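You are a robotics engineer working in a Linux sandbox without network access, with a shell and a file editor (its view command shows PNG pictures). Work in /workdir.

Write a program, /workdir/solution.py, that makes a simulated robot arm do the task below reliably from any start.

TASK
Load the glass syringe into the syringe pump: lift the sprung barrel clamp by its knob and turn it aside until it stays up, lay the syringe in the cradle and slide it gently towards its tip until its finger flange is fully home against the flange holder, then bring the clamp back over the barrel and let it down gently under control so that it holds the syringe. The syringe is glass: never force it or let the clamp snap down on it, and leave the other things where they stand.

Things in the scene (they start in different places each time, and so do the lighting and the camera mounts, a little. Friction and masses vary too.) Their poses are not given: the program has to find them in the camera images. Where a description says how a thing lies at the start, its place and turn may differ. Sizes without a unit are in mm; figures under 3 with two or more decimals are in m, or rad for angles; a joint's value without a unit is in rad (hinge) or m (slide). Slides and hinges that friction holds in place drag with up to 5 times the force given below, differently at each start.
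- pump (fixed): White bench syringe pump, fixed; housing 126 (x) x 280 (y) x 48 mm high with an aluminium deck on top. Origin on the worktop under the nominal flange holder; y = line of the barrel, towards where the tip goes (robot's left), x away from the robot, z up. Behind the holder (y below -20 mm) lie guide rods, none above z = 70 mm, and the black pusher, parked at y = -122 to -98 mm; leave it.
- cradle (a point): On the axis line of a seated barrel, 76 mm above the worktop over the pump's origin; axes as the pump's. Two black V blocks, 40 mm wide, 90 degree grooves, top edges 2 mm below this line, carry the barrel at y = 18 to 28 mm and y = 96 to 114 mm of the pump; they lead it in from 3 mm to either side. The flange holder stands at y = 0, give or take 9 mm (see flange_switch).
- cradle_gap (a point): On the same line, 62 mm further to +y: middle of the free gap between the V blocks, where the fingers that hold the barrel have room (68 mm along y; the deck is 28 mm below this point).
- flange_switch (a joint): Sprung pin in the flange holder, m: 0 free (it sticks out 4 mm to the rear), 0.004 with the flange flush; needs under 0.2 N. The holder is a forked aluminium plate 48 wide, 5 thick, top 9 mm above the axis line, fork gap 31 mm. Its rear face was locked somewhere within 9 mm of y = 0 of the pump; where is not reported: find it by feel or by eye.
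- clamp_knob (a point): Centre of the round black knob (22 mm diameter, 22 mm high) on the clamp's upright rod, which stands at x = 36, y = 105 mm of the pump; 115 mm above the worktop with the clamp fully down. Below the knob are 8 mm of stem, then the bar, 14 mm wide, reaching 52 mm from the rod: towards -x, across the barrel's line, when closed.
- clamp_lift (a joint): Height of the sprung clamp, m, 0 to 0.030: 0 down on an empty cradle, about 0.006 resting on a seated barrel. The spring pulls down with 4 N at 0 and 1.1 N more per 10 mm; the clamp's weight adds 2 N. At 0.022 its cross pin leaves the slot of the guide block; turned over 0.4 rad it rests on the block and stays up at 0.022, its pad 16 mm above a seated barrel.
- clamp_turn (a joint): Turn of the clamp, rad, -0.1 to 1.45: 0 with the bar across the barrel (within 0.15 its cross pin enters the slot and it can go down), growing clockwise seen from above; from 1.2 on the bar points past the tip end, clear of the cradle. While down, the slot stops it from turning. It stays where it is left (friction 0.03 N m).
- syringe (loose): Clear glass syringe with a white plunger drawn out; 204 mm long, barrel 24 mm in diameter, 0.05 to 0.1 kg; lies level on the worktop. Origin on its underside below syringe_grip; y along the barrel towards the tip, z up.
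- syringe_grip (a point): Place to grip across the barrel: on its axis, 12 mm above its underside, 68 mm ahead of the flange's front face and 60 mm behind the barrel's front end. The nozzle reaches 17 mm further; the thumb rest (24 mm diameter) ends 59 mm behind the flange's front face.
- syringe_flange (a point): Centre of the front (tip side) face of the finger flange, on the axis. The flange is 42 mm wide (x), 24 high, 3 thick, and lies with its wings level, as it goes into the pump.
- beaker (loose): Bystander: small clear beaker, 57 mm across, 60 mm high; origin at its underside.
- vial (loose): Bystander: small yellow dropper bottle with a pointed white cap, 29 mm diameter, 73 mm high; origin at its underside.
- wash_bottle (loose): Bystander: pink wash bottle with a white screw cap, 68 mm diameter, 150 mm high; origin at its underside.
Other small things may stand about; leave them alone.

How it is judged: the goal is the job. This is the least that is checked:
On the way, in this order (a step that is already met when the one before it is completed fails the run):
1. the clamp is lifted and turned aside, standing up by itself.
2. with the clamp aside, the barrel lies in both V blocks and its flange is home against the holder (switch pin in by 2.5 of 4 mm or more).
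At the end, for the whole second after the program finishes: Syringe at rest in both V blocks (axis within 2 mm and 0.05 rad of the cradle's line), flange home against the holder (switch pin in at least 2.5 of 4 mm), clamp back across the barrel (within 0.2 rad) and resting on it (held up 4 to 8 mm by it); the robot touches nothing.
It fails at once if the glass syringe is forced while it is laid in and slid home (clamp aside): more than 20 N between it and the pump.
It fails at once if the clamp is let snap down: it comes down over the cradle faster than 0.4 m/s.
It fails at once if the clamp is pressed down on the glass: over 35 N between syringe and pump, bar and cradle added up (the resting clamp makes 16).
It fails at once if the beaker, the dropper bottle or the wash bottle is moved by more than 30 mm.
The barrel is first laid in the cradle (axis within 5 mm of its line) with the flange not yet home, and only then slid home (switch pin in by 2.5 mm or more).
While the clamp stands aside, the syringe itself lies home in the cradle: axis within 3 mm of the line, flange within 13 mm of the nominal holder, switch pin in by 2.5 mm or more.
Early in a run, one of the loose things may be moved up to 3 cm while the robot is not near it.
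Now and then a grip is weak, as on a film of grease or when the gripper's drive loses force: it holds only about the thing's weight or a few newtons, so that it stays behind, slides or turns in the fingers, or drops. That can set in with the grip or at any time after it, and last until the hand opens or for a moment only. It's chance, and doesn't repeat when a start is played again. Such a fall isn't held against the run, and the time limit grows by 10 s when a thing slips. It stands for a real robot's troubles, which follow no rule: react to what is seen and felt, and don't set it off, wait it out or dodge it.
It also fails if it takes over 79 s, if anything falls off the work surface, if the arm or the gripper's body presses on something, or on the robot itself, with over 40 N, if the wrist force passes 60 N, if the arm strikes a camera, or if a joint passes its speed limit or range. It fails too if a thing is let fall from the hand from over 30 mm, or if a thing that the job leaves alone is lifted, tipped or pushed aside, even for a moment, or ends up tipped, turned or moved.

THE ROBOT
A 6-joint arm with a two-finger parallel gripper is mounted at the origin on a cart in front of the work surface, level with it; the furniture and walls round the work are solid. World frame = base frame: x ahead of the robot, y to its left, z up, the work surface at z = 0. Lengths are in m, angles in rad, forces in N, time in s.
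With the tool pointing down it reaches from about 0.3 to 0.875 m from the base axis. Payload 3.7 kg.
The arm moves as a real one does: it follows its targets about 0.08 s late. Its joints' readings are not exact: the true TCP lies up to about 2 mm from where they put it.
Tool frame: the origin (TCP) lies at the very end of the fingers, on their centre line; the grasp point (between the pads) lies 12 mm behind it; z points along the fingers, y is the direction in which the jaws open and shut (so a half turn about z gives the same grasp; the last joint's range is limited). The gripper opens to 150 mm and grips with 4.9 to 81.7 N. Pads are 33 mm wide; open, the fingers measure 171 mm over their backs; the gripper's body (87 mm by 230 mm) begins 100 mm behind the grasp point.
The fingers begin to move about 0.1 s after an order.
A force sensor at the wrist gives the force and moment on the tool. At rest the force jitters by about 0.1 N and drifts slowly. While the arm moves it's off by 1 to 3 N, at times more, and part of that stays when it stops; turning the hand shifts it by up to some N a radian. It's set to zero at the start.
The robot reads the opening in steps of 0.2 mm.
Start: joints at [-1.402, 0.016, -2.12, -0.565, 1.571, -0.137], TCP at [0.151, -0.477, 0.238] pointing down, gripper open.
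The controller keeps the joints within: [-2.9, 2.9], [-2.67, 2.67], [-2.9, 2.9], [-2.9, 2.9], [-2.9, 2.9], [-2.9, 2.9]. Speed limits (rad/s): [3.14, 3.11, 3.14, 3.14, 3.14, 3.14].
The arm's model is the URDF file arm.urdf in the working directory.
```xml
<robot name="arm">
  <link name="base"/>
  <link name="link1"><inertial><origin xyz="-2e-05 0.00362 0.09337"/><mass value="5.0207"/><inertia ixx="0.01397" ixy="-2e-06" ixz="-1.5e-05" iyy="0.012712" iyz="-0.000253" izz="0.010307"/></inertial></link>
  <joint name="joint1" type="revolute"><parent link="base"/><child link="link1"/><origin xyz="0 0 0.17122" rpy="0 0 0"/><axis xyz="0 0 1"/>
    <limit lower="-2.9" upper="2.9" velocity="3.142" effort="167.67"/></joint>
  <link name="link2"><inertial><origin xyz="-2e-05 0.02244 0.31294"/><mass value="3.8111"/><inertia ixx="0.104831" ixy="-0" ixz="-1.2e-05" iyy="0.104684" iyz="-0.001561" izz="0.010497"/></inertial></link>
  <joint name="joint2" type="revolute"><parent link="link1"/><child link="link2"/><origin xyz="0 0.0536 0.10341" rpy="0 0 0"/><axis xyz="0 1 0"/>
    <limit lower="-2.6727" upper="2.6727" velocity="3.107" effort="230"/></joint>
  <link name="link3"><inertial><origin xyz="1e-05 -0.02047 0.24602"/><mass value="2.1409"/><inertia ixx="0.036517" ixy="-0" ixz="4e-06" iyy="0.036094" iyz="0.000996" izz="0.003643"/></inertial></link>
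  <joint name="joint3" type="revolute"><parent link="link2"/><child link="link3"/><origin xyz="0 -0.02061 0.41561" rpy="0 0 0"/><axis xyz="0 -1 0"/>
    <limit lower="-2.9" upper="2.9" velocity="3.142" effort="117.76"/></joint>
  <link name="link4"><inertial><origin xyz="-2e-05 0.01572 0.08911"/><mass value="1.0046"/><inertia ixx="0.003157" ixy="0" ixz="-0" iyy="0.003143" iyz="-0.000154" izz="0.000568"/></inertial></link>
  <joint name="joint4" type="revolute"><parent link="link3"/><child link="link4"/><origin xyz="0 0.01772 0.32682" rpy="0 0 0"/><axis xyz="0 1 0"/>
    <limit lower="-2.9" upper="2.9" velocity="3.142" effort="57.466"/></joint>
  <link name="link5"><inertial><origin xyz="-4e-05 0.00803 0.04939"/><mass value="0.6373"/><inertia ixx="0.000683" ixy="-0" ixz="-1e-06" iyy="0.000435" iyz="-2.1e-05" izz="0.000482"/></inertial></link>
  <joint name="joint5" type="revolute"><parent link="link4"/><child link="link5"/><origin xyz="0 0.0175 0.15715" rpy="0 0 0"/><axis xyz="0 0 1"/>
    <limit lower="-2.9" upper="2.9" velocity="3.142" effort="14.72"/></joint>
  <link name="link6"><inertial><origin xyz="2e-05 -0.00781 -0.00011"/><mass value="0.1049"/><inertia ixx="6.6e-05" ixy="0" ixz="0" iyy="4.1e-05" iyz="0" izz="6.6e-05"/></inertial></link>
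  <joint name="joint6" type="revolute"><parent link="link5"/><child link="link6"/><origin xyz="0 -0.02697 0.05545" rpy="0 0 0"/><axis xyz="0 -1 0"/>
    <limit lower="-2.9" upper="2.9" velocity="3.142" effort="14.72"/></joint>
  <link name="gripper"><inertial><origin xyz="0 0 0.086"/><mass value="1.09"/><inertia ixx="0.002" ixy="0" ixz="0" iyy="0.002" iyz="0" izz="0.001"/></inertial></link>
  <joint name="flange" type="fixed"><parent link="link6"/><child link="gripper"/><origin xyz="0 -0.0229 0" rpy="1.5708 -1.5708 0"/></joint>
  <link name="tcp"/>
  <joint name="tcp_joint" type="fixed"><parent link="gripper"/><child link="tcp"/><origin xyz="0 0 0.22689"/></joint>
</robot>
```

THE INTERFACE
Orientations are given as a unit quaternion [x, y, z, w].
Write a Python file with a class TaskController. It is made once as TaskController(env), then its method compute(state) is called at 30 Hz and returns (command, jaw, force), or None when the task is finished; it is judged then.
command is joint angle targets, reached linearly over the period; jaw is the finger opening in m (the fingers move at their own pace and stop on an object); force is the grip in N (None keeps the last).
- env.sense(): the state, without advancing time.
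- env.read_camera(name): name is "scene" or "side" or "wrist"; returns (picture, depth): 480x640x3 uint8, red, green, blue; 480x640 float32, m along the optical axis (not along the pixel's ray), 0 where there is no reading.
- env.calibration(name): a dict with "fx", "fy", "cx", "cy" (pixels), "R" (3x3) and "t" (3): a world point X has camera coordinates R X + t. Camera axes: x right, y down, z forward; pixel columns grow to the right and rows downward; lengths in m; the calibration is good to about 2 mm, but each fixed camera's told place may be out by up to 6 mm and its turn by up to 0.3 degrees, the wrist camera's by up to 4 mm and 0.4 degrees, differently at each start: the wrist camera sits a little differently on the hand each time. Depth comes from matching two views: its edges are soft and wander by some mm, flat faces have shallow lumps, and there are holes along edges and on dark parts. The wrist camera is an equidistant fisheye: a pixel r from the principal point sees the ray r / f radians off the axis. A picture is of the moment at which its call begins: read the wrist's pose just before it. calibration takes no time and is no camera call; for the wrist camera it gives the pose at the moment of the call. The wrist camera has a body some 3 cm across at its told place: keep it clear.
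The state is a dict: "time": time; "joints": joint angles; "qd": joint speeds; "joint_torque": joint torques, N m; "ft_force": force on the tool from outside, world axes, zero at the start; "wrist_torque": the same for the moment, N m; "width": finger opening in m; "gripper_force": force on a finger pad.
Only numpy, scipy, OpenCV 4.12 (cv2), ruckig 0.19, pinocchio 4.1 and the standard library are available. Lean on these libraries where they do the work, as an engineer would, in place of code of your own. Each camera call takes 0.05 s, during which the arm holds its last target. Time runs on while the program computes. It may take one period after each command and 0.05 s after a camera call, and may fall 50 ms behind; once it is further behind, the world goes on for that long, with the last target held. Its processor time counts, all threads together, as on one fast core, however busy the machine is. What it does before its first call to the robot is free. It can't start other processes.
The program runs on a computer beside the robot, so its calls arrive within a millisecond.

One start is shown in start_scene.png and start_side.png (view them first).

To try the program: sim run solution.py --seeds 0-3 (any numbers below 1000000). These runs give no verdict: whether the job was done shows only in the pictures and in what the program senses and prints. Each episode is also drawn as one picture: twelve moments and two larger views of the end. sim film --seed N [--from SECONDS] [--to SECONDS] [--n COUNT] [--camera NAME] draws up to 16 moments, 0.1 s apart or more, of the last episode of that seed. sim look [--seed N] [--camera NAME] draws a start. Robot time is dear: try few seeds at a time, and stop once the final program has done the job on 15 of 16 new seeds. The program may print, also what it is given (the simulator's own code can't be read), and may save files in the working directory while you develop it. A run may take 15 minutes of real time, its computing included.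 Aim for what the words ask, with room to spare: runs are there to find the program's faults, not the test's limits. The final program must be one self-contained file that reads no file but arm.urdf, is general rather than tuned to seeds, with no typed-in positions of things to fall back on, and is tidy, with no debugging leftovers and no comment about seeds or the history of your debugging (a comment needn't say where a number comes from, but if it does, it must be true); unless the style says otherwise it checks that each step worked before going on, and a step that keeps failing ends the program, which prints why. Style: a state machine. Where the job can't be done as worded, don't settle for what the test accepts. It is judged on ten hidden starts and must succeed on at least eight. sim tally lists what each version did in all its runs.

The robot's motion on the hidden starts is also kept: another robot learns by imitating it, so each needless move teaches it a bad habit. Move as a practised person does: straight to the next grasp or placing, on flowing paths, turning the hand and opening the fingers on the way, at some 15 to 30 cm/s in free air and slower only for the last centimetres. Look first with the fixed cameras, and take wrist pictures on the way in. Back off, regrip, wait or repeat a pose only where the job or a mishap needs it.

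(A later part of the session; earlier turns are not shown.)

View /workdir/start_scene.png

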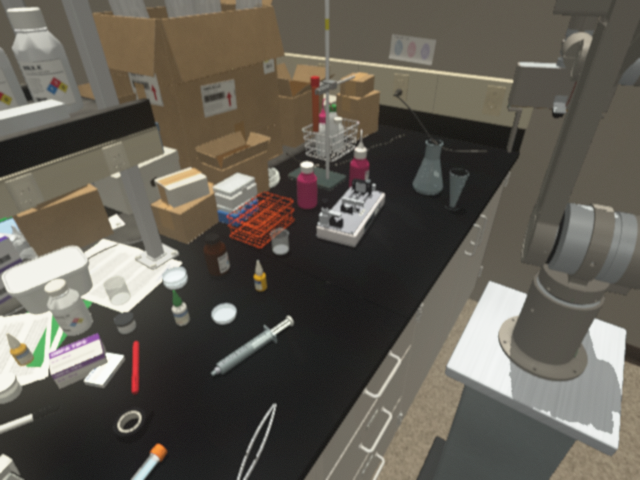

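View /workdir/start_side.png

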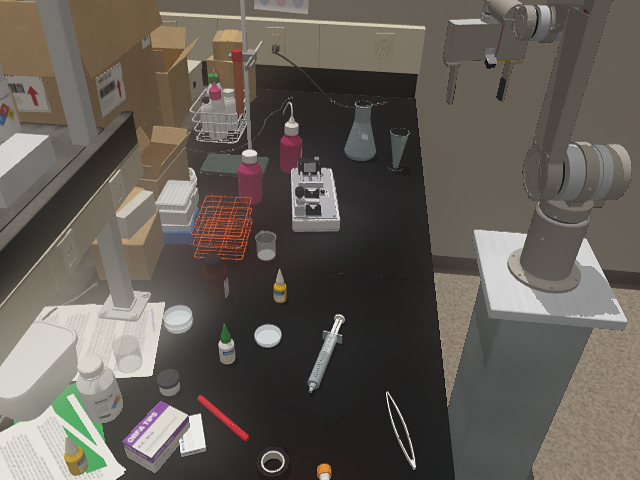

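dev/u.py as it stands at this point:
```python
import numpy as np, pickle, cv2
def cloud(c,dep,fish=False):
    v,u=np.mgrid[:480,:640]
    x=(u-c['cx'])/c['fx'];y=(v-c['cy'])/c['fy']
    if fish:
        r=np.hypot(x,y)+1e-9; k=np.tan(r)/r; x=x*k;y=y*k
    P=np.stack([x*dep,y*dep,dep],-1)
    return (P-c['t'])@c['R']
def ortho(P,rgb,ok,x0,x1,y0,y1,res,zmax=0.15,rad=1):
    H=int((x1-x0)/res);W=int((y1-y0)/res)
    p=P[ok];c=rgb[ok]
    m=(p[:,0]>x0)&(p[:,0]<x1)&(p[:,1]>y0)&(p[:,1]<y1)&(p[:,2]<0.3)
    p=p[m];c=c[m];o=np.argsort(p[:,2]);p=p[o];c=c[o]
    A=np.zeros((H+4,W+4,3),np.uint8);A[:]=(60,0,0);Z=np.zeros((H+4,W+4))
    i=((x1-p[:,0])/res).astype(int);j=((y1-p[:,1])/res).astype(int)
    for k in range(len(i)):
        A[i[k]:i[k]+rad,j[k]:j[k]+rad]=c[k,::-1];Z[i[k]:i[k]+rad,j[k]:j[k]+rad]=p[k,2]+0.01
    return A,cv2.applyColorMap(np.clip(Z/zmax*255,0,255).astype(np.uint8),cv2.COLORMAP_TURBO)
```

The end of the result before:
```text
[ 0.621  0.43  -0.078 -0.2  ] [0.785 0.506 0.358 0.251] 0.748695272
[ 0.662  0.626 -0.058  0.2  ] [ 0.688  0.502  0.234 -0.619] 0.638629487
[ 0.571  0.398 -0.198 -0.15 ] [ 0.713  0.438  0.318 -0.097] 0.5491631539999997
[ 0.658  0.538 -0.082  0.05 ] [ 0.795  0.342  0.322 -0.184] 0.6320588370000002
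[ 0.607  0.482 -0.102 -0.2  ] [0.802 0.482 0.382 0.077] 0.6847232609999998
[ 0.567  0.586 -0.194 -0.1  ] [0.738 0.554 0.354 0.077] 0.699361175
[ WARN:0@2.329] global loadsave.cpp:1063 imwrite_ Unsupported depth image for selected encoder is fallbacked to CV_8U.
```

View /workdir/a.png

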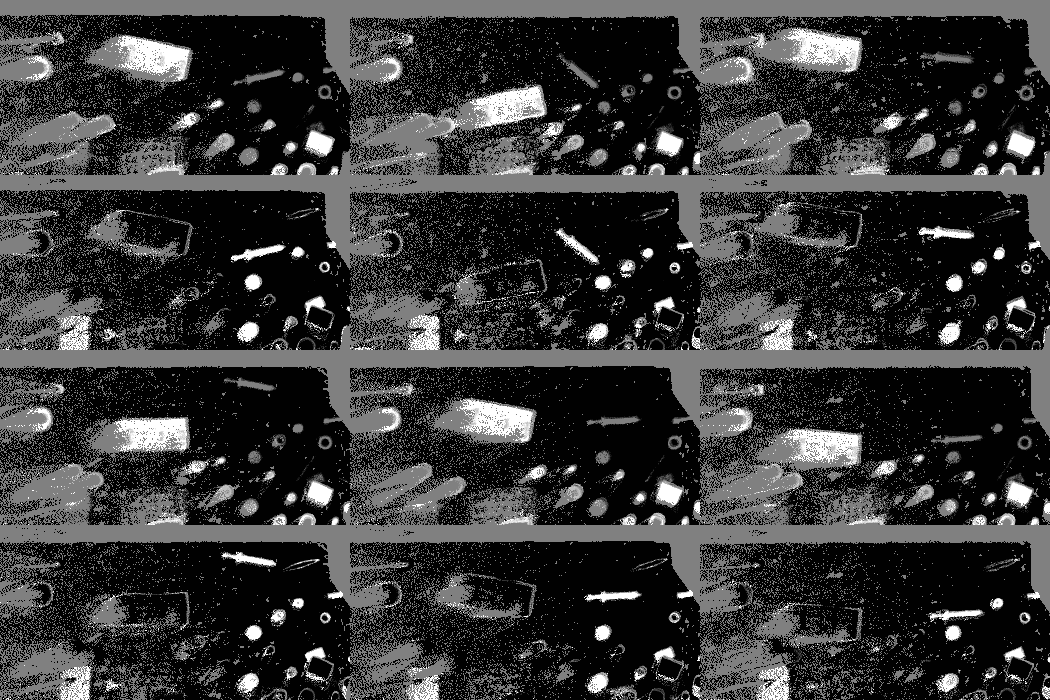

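```bash
cd /workdir; sim run dev/tour.py --seeds 0-3; cd dev; cat > v4.py <<'E'
from u import *
import glob
F=sorted(glob.glob('../data/t_*'));print(F)
p,y,L=pickle.load(open(F[0],'rb'))
I=[l[3][...,::-1] for l in L[1:]]
cv2.imwrite('../a.png',np.vstack([np.hstack(I[:3]),np.hstack(I[3:])]))
r=[]
for f in F:
    p,y,L=pickle.load(open(f,'rb'));r.append(cv2.resize(L[2][3][:380,100:540,::-1],None,fx=2,fy=2,interpolation=cv2.INTER_CUBIC))
cv2.imwrite('../b.png',np.vstack([np.hstack(r[:2]),np.hstack(r[2:])]))
E
python v4.py
```

View /workdir/a.png

View /workdir/b.png

```text
seed 0: ran (11.14 s, 0.26 s of it while the program computed)
  peaks (forces smoothed over 0.04 s; joint_speed as a share of its limit): {'wrist_N': 3.05, 'joint_speed': 0.55}
  printed:
    (0.6204426288604736, 0.43000000000000005, -0.08199999999999996, np.float64(-0.1999999999999995)) (0.780417799949646, 0.502, 0.3620000000000001, np.float64(0.2514073464102142))
seed 1: ran (11.17 s, 0.28 s of it while the program computed)
  peaks (forces smoothed over 0.04 s; joint_speed as a share of its limit): {'wrist_N': 3.69, 'joint_speed': 0.55}
  printed:
    (0.6695103645324707, 0.626, -0.05799999999999994, np.float64(0.20000000000000084)) (0.6726813912391663, 0.502, 0.2300000000000001, np.float64(-0.7055926535897878))
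seed 2: ran (11.17 s, 0.28 s of it while the program computed)
  peaks (forces smoothed over 0.04 s; joint_speed as a share of its limit): {'wrist_N': 2.49, 'joint_speed': 0.54}
  printed:
    (0.5725017786026001, 0.398, -0.19399999999999995, np.float64(-0.1999999999999995)) (0.7337918281555176, 0.43800000000000006, 0.31800000000000006, np.float64(-0.09659265358978653))
seed 3: ran (11.17 s, 0.28 s of it while the program computed)
  peaks (forces smoothed over 0.04 s; joint_speed as a share of its limit): {'wrist_N': 3.32, 'joint_speed': 0.55}
  printed:
    (0.6378970146179199, 0.538, -0.08599999999999997, np.float64(0.05000000000000071)) (0.792926013469696, 0.342, 0.32200000000000006, np.float64(-0.18359265358978671))
seed 0 drawn, picture: /workdir/pics/film_10_0.png
seed 1 drawn, picture: /workdir/pics/film_10_1.png
seed 2 drawn, picture: /workdir/pics/film_10_2.png
seed 3 drawn, picture: /workdir/pics/film_10_3.png
4 run
['../data/t_398.pkl', '../data/t_430.pkl', '../data/t_538.pkl', '../data/t_626.pkl']
```

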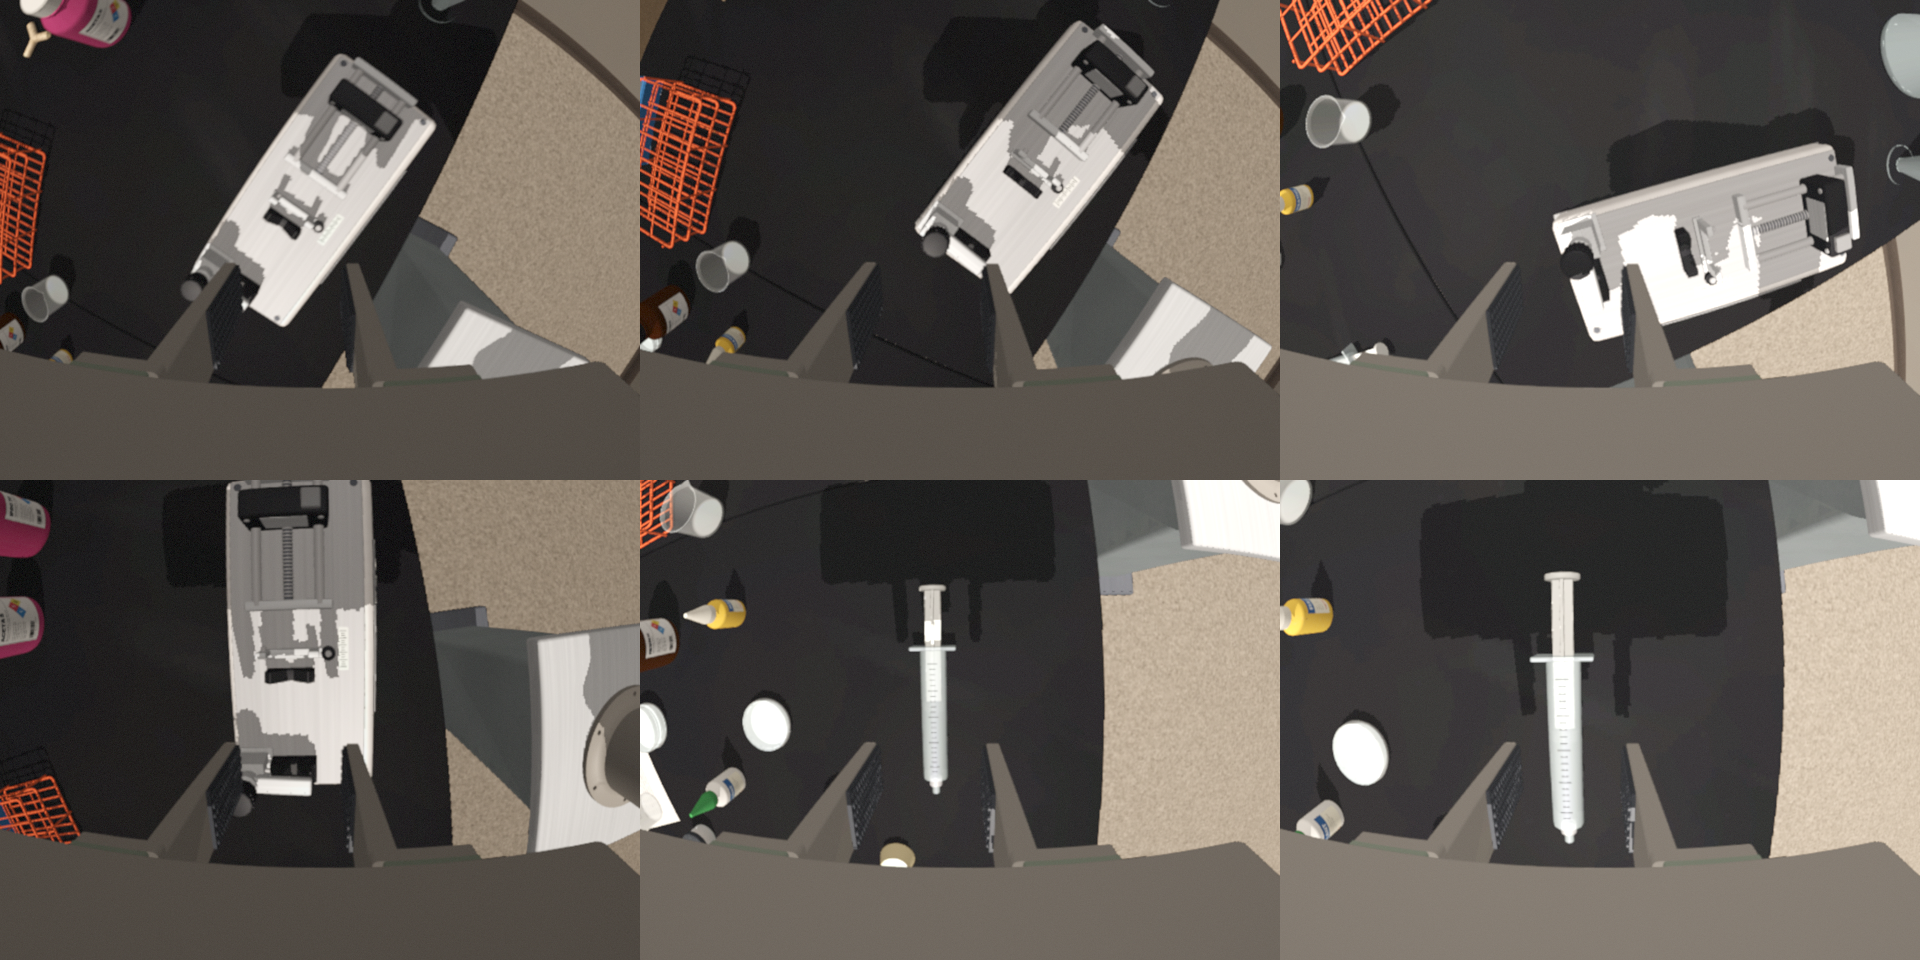

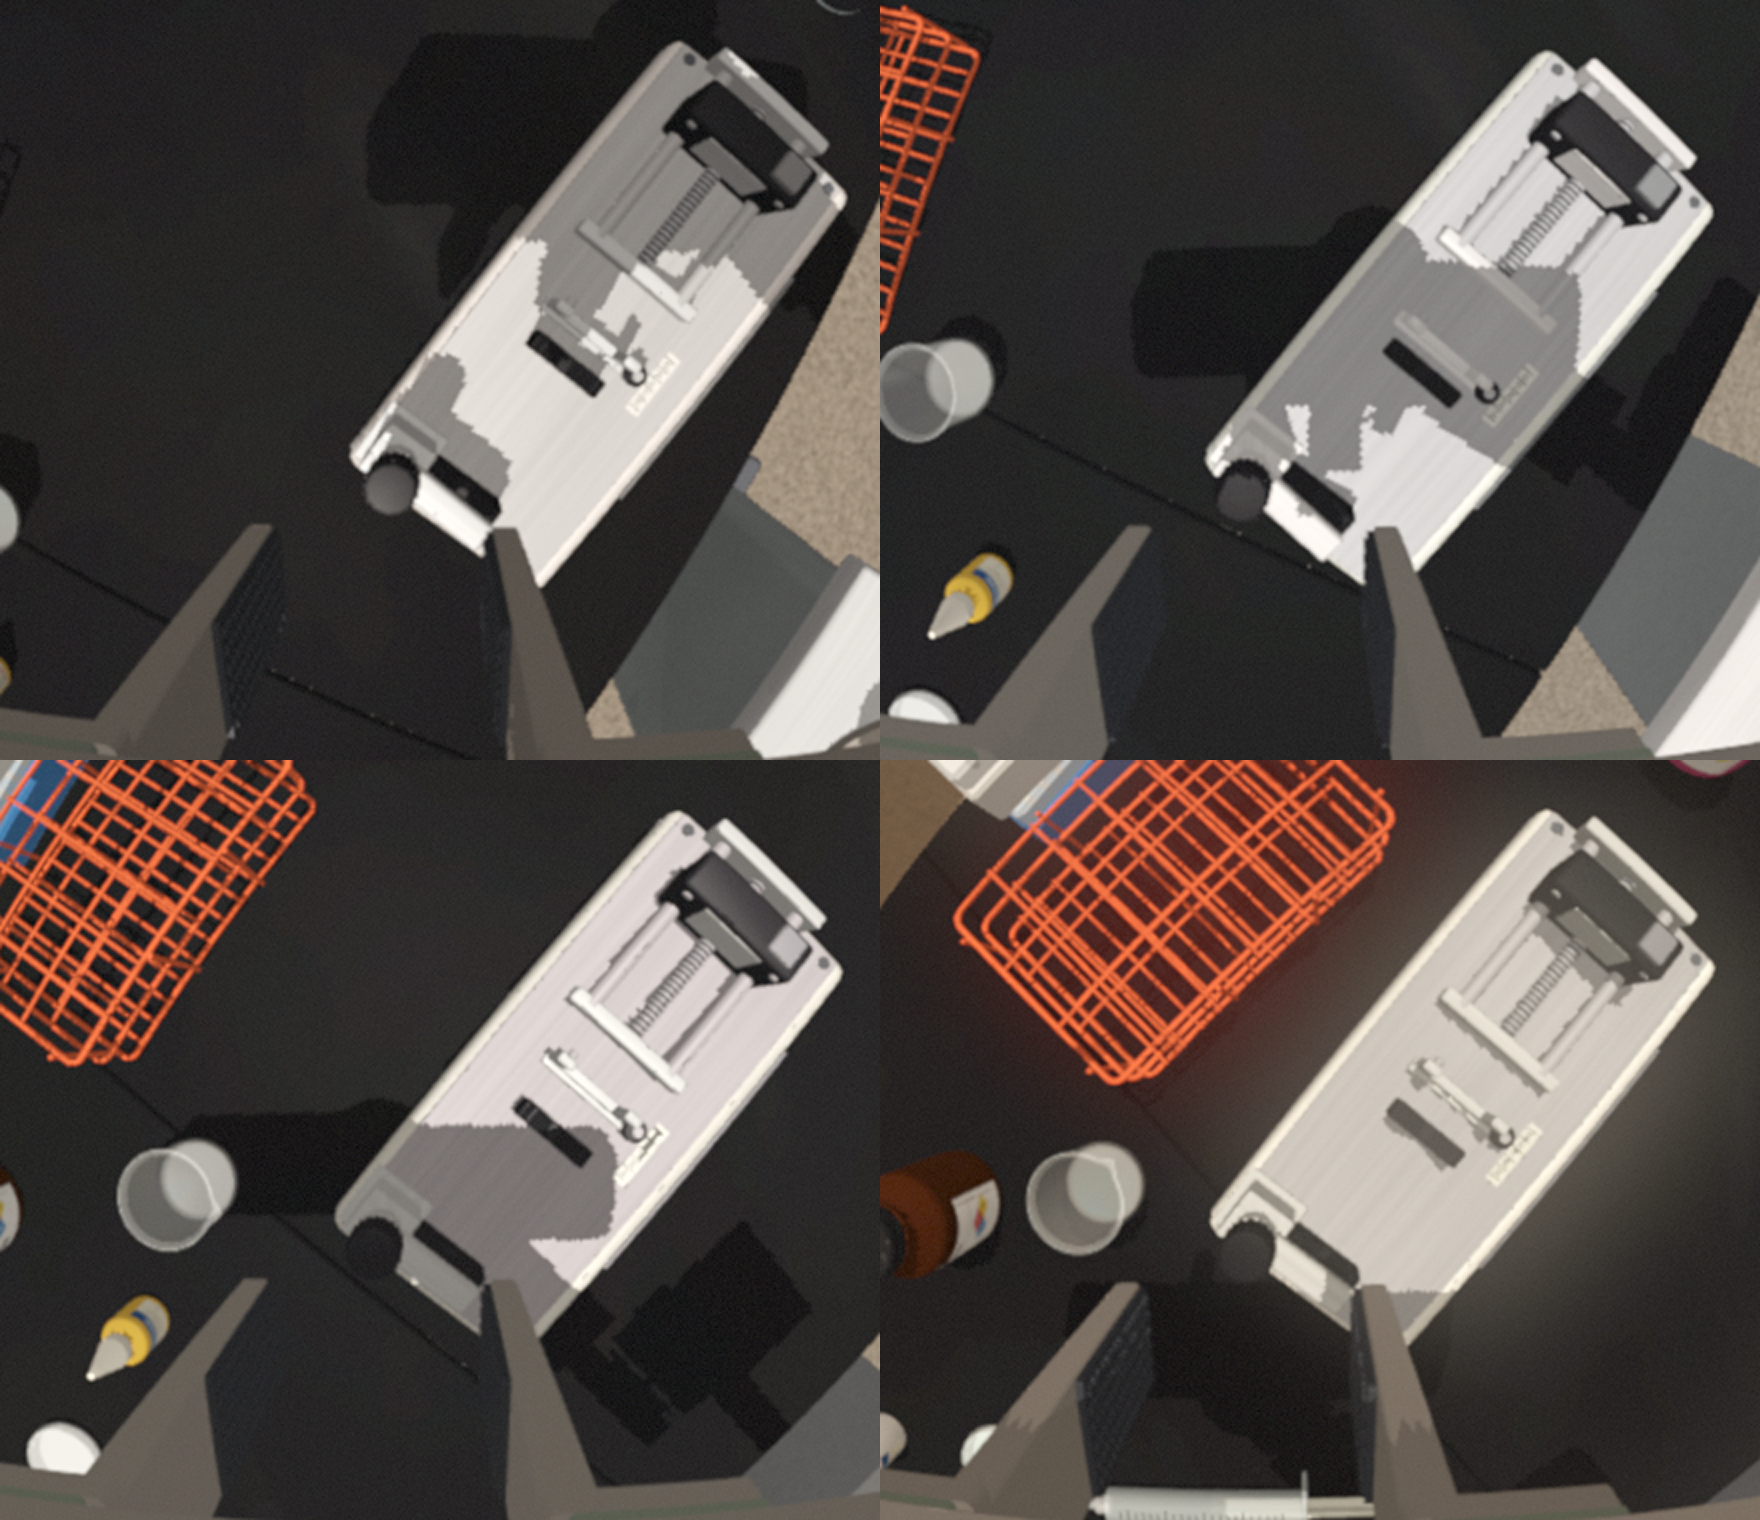

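```bash
cd /workdir/dev; cat >> u.py <<'E'
def rot(a):
    c,s=np.cos(a),np.sin(a); return np.array([[c,-s,0],[s,c,0],[0,0,1.]])
def proj(c,X):
    p=X@c['R'].T+c['t'];r=np.hypot(p[...,0],p[...,1])+1e-12;k=np.arctan2(r,p[...,2])/r
    return np.stack([c['cx']+c['fx']*k*p[...,0],c['cy']+c['fy']*k*p[...,1]],-1)
import pinocchio as pin,glob
np.set_printoptions(precision=4,suppress=True,linewidth=170)
_m=pin.buildModelFromUrdf('/workdir/arm.urdf');_D=_m.createData();_f=_m.getFrameId('tcp')
def fk(q):
    pin.framesForwardKinematics(_m,_D,q);return _D.oMf[_f].copy()
E
cat > v5.py <<'E'
from u import *
F=sorted(glob.glob('../data/t_*'))
r=[];r2=[];fi=[]
for f in F:
    p,y,L=pickle.load(open(f,'rb'))
    for k in (1,2,3,4,5,6):
        tag,st,c,rgb,dep=L[k];W=cloud(c,dep,True);P=(W-[p[1],p[2],0])@rot(p[3])
        m=(dep>0)&(abs(P[...,2])<.008)&(W[...,0]>.3);Q=W[m]-np.r_[fk(st['joints']).translation[:2],0];Q=Q[np.hypot(Q[:,0],Q[:,1])<.25]
        m2=(dep>0)&(abs(P[...,0])<.04)&(P[...,1]>.04)&(P[...,1]<.07)
        T=fk(st['joints'])
        print(tag,np.linalg.lstsq(np.c_[Q[:,:2],np.ones(len(Q))],Q[:,2],rcond=None)[0],Q[:,2].std().round(4),np.median(P[m2][:,2]).round(4) if m2.any() else 0,st['ft_force'],T.rotation.T@(-c['R'].T@c['t']-T.translation))
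    tag,st,c,rgb,dep=L[2];P=(cloud(c,dep,True)-[p[1],p[2],0])@rot(p[3])
    r.append(np.hstack(ortho(P,rgb,dep>0,-.09,.09,-.18,.18,.0005,rad=3,zmax=.14)))
    rgb=L[0][3];fi.append(cv2.resize(np.hstack([rgb[240:390,60:200],rgb[240:390,395:535]])[...,::-1],None,fx=3,fy=3,interpolation=cv2.INTER_CUBIC))
cv2.imwrite('../a.png',np.vstack(r));cv2.imwrite('../b.png',np.vstack([np.hstack(fi[:2]),np.hstack(fi[2:])]))
E
python v5.py
```

View /workdir/a.png

View /workdir/b.png

```text
moving [-0.0078 -0.0023 -0.0018] 0.0013 0.046 [-0.4366  1.385   0.2114] [ 0.0843  0.0193 -0.2062]
k200 [-0.0072 -0.0034 -0.0018] 0.0012 0.3454 [-0.0319 -0.2237 -0.0465] [ 0.0843  0.0193 -0.2062]
k150 [-0.0053 -0.0055 -0.0017] 0.0012 0.1942 [0.2752 0.1953 0.1305] [ 0.0843  0.0193 -0.2062]
c150 [-0.008   0.0001 -0.0017] 0.0013 0.2102 [-0.1372  0.1086  0.0556] [ 0.0843  0.0193 -0.2062]
s150 [-0.0051 -0.0014 -0.0015] 0.0012 0 [ 0.0498 -0.2461 -0.0994] [ 0.0843  0.0193 -0.2062]
s60 [-0.005  -0.0015 -0.0014] 0.0011 0 [-0.1979 -0.1742 -0.2433] [ 0.0843  0.0193 -0.2062]
moving [0.0004 0.0017 0.0029] 0.0009 0.0508 [-1.3446  1.8433  0.4511] [ 0.0843  0.0193 -0.2063]
k200 [0.0007 0.0013 0.003 ] 0.0009 0.3462 [-0.0114 -0.1139 -0.0528] [ 0.0843  0.0193 -0.2062]
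k150 [-0.0013  0.0026  0.0027] 0.001 0.0518 [-0.5368  0.0485 -0.1286] [ 0.0843  0.0193 -0.2062]
c150 [ 0.0017 -0.0009  0.0027] 0.0009 0.2125 [ 0.3494  0.0434 -0.0073] [ 0.0843  0.0193 -0.2062]
s150 [0.0028 0.     0.003 ] 0.0009 0 [-0.1346 -0.0646  0.2265] [ 0.0843  0.0193 -0.2062]
s60 [0.0027 0.     0.0025] 0.0008 0 [-0.1733  0.1312 -0.0296] [ 0.0843  0.0193 -0.2062]
moving [-0.0024  0.0013  0.0016] 0.001 0.0494 [-0.6255  1.1849 -0.5361] [ 0.0843  0.0193 -0.2063]
k200 [-0.0011  0.0008  0.0018] 0.0012 0.3475 [ 0.0732  0.0062 -0.268 ] [ 0.0843  0.0193 -0.2062]
k150 [-0.0022  0.0002  0.0017] 0.0012 0.0499 [-0.3445  0.1172  0.0763] [ 0.0843  0.0193 -0.2062]
c150 [-0.0002  0.0008  0.0017] 0.001 0.2119 [ 0.1163 -0.059  -0.1278] [ 0.0843  0.0193 -0.2062]
s150 [ 0.0006 -0.0001  0.0016] 0.001 0 [-0.0796 -0.3032 -0.2955] [ 0.0843  0.0193 -0.2062]
s60 [ 0.0006 -0.0006  0.0016] 0.0008 0 [ 0.2069 -0.1013 -0.0201] [ 0.0843  0.0193 -0.2062]
moving [-0.0023  0.0004  0.0004] 0.0011 0.0479 [ 2.1863  1.9176 -1.1007] [ 0.0843  0.0193 -0.2062]
k200 [-0.0008 -0.0019  0.0008] 0.0015 0.3473 [ 0.2882  0.4373 -0.0837] [ 0.0843  0.0193 -0.2062]
k150 [-0.0013 -0.003   0.0007] 0.0015 0.0489 [ 0.1466  0.6997 -0.0124] [ 0.0843  0.0193 -0.2062]
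c150 [-0.0001  0.0003  0.0007] 0.0013 0.2118 [-0.0708  0.1389  0.0946] [ 0.0843  0.0193 -0.2062]
s150 [ 0.0005 -0.0005  0.0004] 0.001 0.0484 [-0.1529  0.0577  0.1083] [ 0.0843  0.0193 -0.2062]
s60 [ 0.0004 -0.0004  0.0004] 0.0009 0.0484 [-0.2478  0.0489  0.2924] [ 0.0843  0.0193 -0.2062]
```

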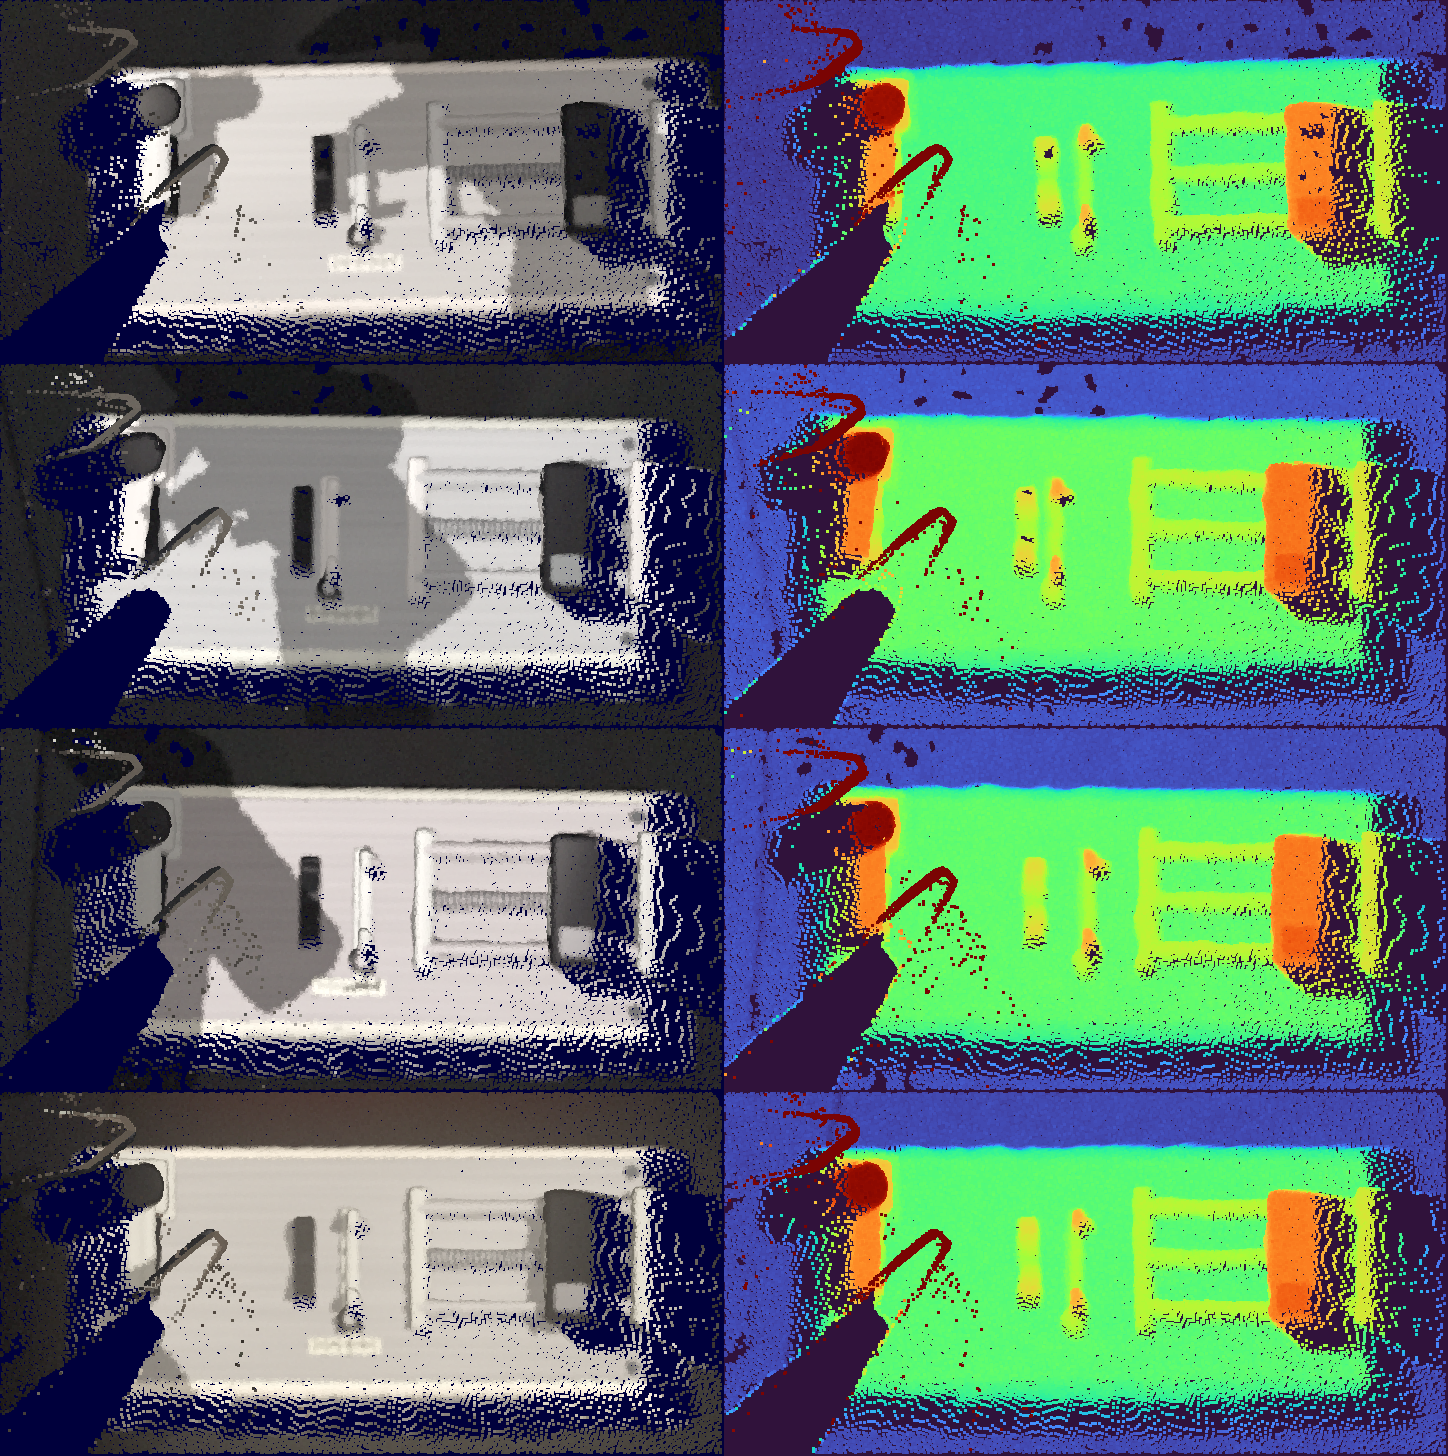

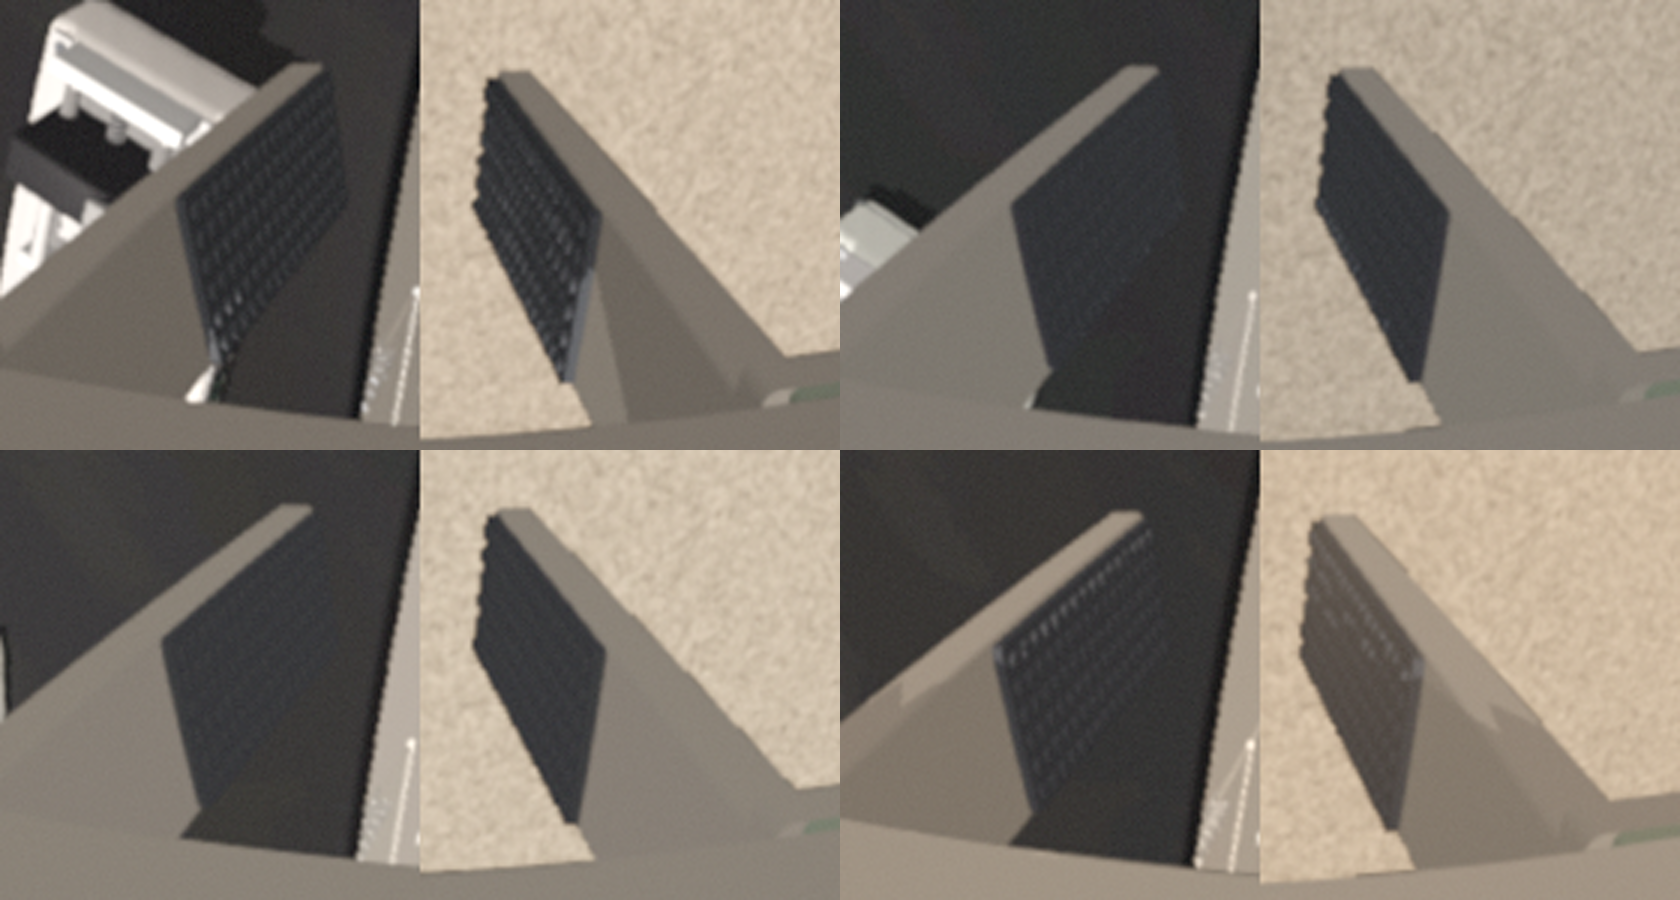

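```bash
cd /workdir/dev; cat > v6.py <<'E'
from u import *
from scipy.optimize import least_squares
from scipy.spatial.transform import Rotation as Ro
F=sorted(glob.glob('../data/t_*'))
S=[]
for f in F:
    p,y,L=pickle.load(open(f,'rb'));S.append([(l[1],l[2],l[3]) for l in (L[0],L[3],L[6])])
for s in (4,5):
    d=pickle.load(open(f'../data/g{s}.pkl','rb'));S.append([(d['st'],)+d['wrist'][:2]])
def model(g,w):
    t,L,a=g;P=[];T=[];In=[]
    for sg in(1,-1):
        y=sg*(w/2+t)
        for z in np.linspace(-L+.004,-.004,20):P.append([a,y,z]);T.append([0,0,1]);In.append([-1,0,0])
        if w>.1 or sg<0:
          for x in np.linspace(-.012,.013,14):P.append([x,y,-L]);T.append([1,0,0]);In.append([0,0,1])
    return map(np.array,(P,T,In))
def cam(st,c,m):
    T=fk(st['joints']);R=T.rotation.T@c['R'].T;o=T.rotation.T@(-c['R'].T@c['t']-T.translation)+m[:3]
    R=Ro.from_rotvec(m[3:]).as_matrix()@R
    return dict(c,R=R.T,t=-R.T@o)
x=np.r_[.003,.05,.0165,np.zeros(36)]
# corner back-projection for a first guess
st,c,rgb=S[1][0];cc=cam(st,c,np.zeros(6))
for uv in([60+172/3,240+205/3],[395+190/3,240+212/3],[60+318/3,240+68/3],[395+82/3,240+70/3]):
    r=least_squares(lambda v:proj(cc,np.r_[.0165,v])-uv,[0,-.02]);print(r.x)
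    if r.x[1]<-.02:x[1]=-r.x[1]
for reach in(9,5,3,2):
    obs=[]
    for i,sh in enumerate(S):
        for st,c,rgb in sh:
            cc=cam(st,c,x[3+6*i:9+6*i]);P,T,In=model(x[:3],st['width']);u=proj(cc,P);t=proj(cc,P+1e-4*T)-u;n=t[:,::-1]*[1,-1];n/=np.linalg.norm(n,axis=1)[:,None]
            n*=-np.sign(((proj(cc,P+1e-4*In)-u)*n).sum(1))[:,None]
            k=np.arange(-reach-1,reach+1.01,.125);U=(u[:,None]+n[:,None]*k[:,None]).astype(np.float32)
            pr=cv2.remap(rgb[...,0].astype(np.float32),U[...,0],U[...,1],cv2.INTER_CUBIC);g=pr[:,16:]-pr[:,:-16]
            obs.append((i,st,c,u+n*k[8:-8][g.argmax(1)][:,None],n))
    def res(x):
        r=[((proj(cam(st,c,x[3+6*i:9+6*i]),next(model(x[:3],st['width'])))-u)*n).sum(1)/.5 for i,st,c,u,n in obs]
        return np.concatenate(r+[(x[3:].reshape(-1,6)/[.002,.002,.002,.004,.004,.004]).ravel(),[(x[2]-.0165)/.0005]])
    r=least_squares(res,x,loss='soft_l1',x_scale=.001);x=r.x;print(x[:3],np.median(abs(r.fun))*.5)
print(x[3:].reshape(-1,6)*1000);np.save('mount.npy',x)
r=[]
for f in F[:2]:
    p,y,L=pickle.load(open(f,'rb'));r.append(np.hstack([cv2.resize(L[3][3][130:360,250:600,::-1],None,fx=3,fy=3,interpolation=cv2.INTER_CUBIC),cv2.resize(L[6][3][80:390,230:340,::-1],(245,690),interpolation=cv2.INTER_CUBIC)]))
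cv2.imwrite('../a.png',np.vstack(r))
d=pickle.load(open('../data/g0.pkl','rb'))
for n in('side','scene'):
    P=cloud(d[n][0],d[n][2])[d[n][2]>0]
    for z in(.1,.15,.2,.3,.4,.5,.6):
        Q=P[(P[:,2]>z)&(P[:,2]<z+.1)&(P[:,0]>.3)&(P[:,1]>-.2)&(P[:,1]<.55)]
        if len(Q)>10:print(n,z,np.sort(Q[:,0])[10])
E
python v6.py
```

View /workdir/a.png

```text
[-0.0696 -0.0733]
[ 0.0783 -0.0719]
[-0.0711 -0.0096]
[ 0.079  -0.0096]
[0.0027 0.0664 0.0163] 0.2101147268399675
[0.0026 0.0677 0.0164] 0.12250355994380424
[0.0026 0.0672 0.0164] 0.12223143312518933
[0.0026 0.0669 0.0164] 0.11870402894183826
[[ 3.2322 -1.6596 -2.2751  5.7911  2.0648 -2.831 ]
 [ 2.5933 -3.36   -0.7855 -3.8397  2.0585  2.1699]
 [ 0.0481 -2.0987 -0.3233 -1.7449  3.0256  0.2401]
 [ 2.0905  1.1672 -1.1147  0.7623  0.9023  1.8398]
 [-2.8579  5.8618  3.7006 -0.4316  3.5849 53.3098]
 [-3.5035  2.3519  2.9978 -1.2399 -0.416  33.5917]]
side 0.1 0.49701394036005014
side 0.15 0.9350593462230453
side 0.2 0.8907397454189492
side 0.3 0.8828407079881391
side 0.4 0.8865699353444886
side 0.5 0.9384222611260103
side 0.6 0.9404362151762203
scene 0.1 0.48837715605252585
scene 0.15 0.9353419795935359
scene 0.2 0.9021668265943522
scene 0.3 0.8791282076311329
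scene 0.4 0.8831039796944129
scene 0.5 0.9371401456772444
scene 0.6 0.9366084982765974
```

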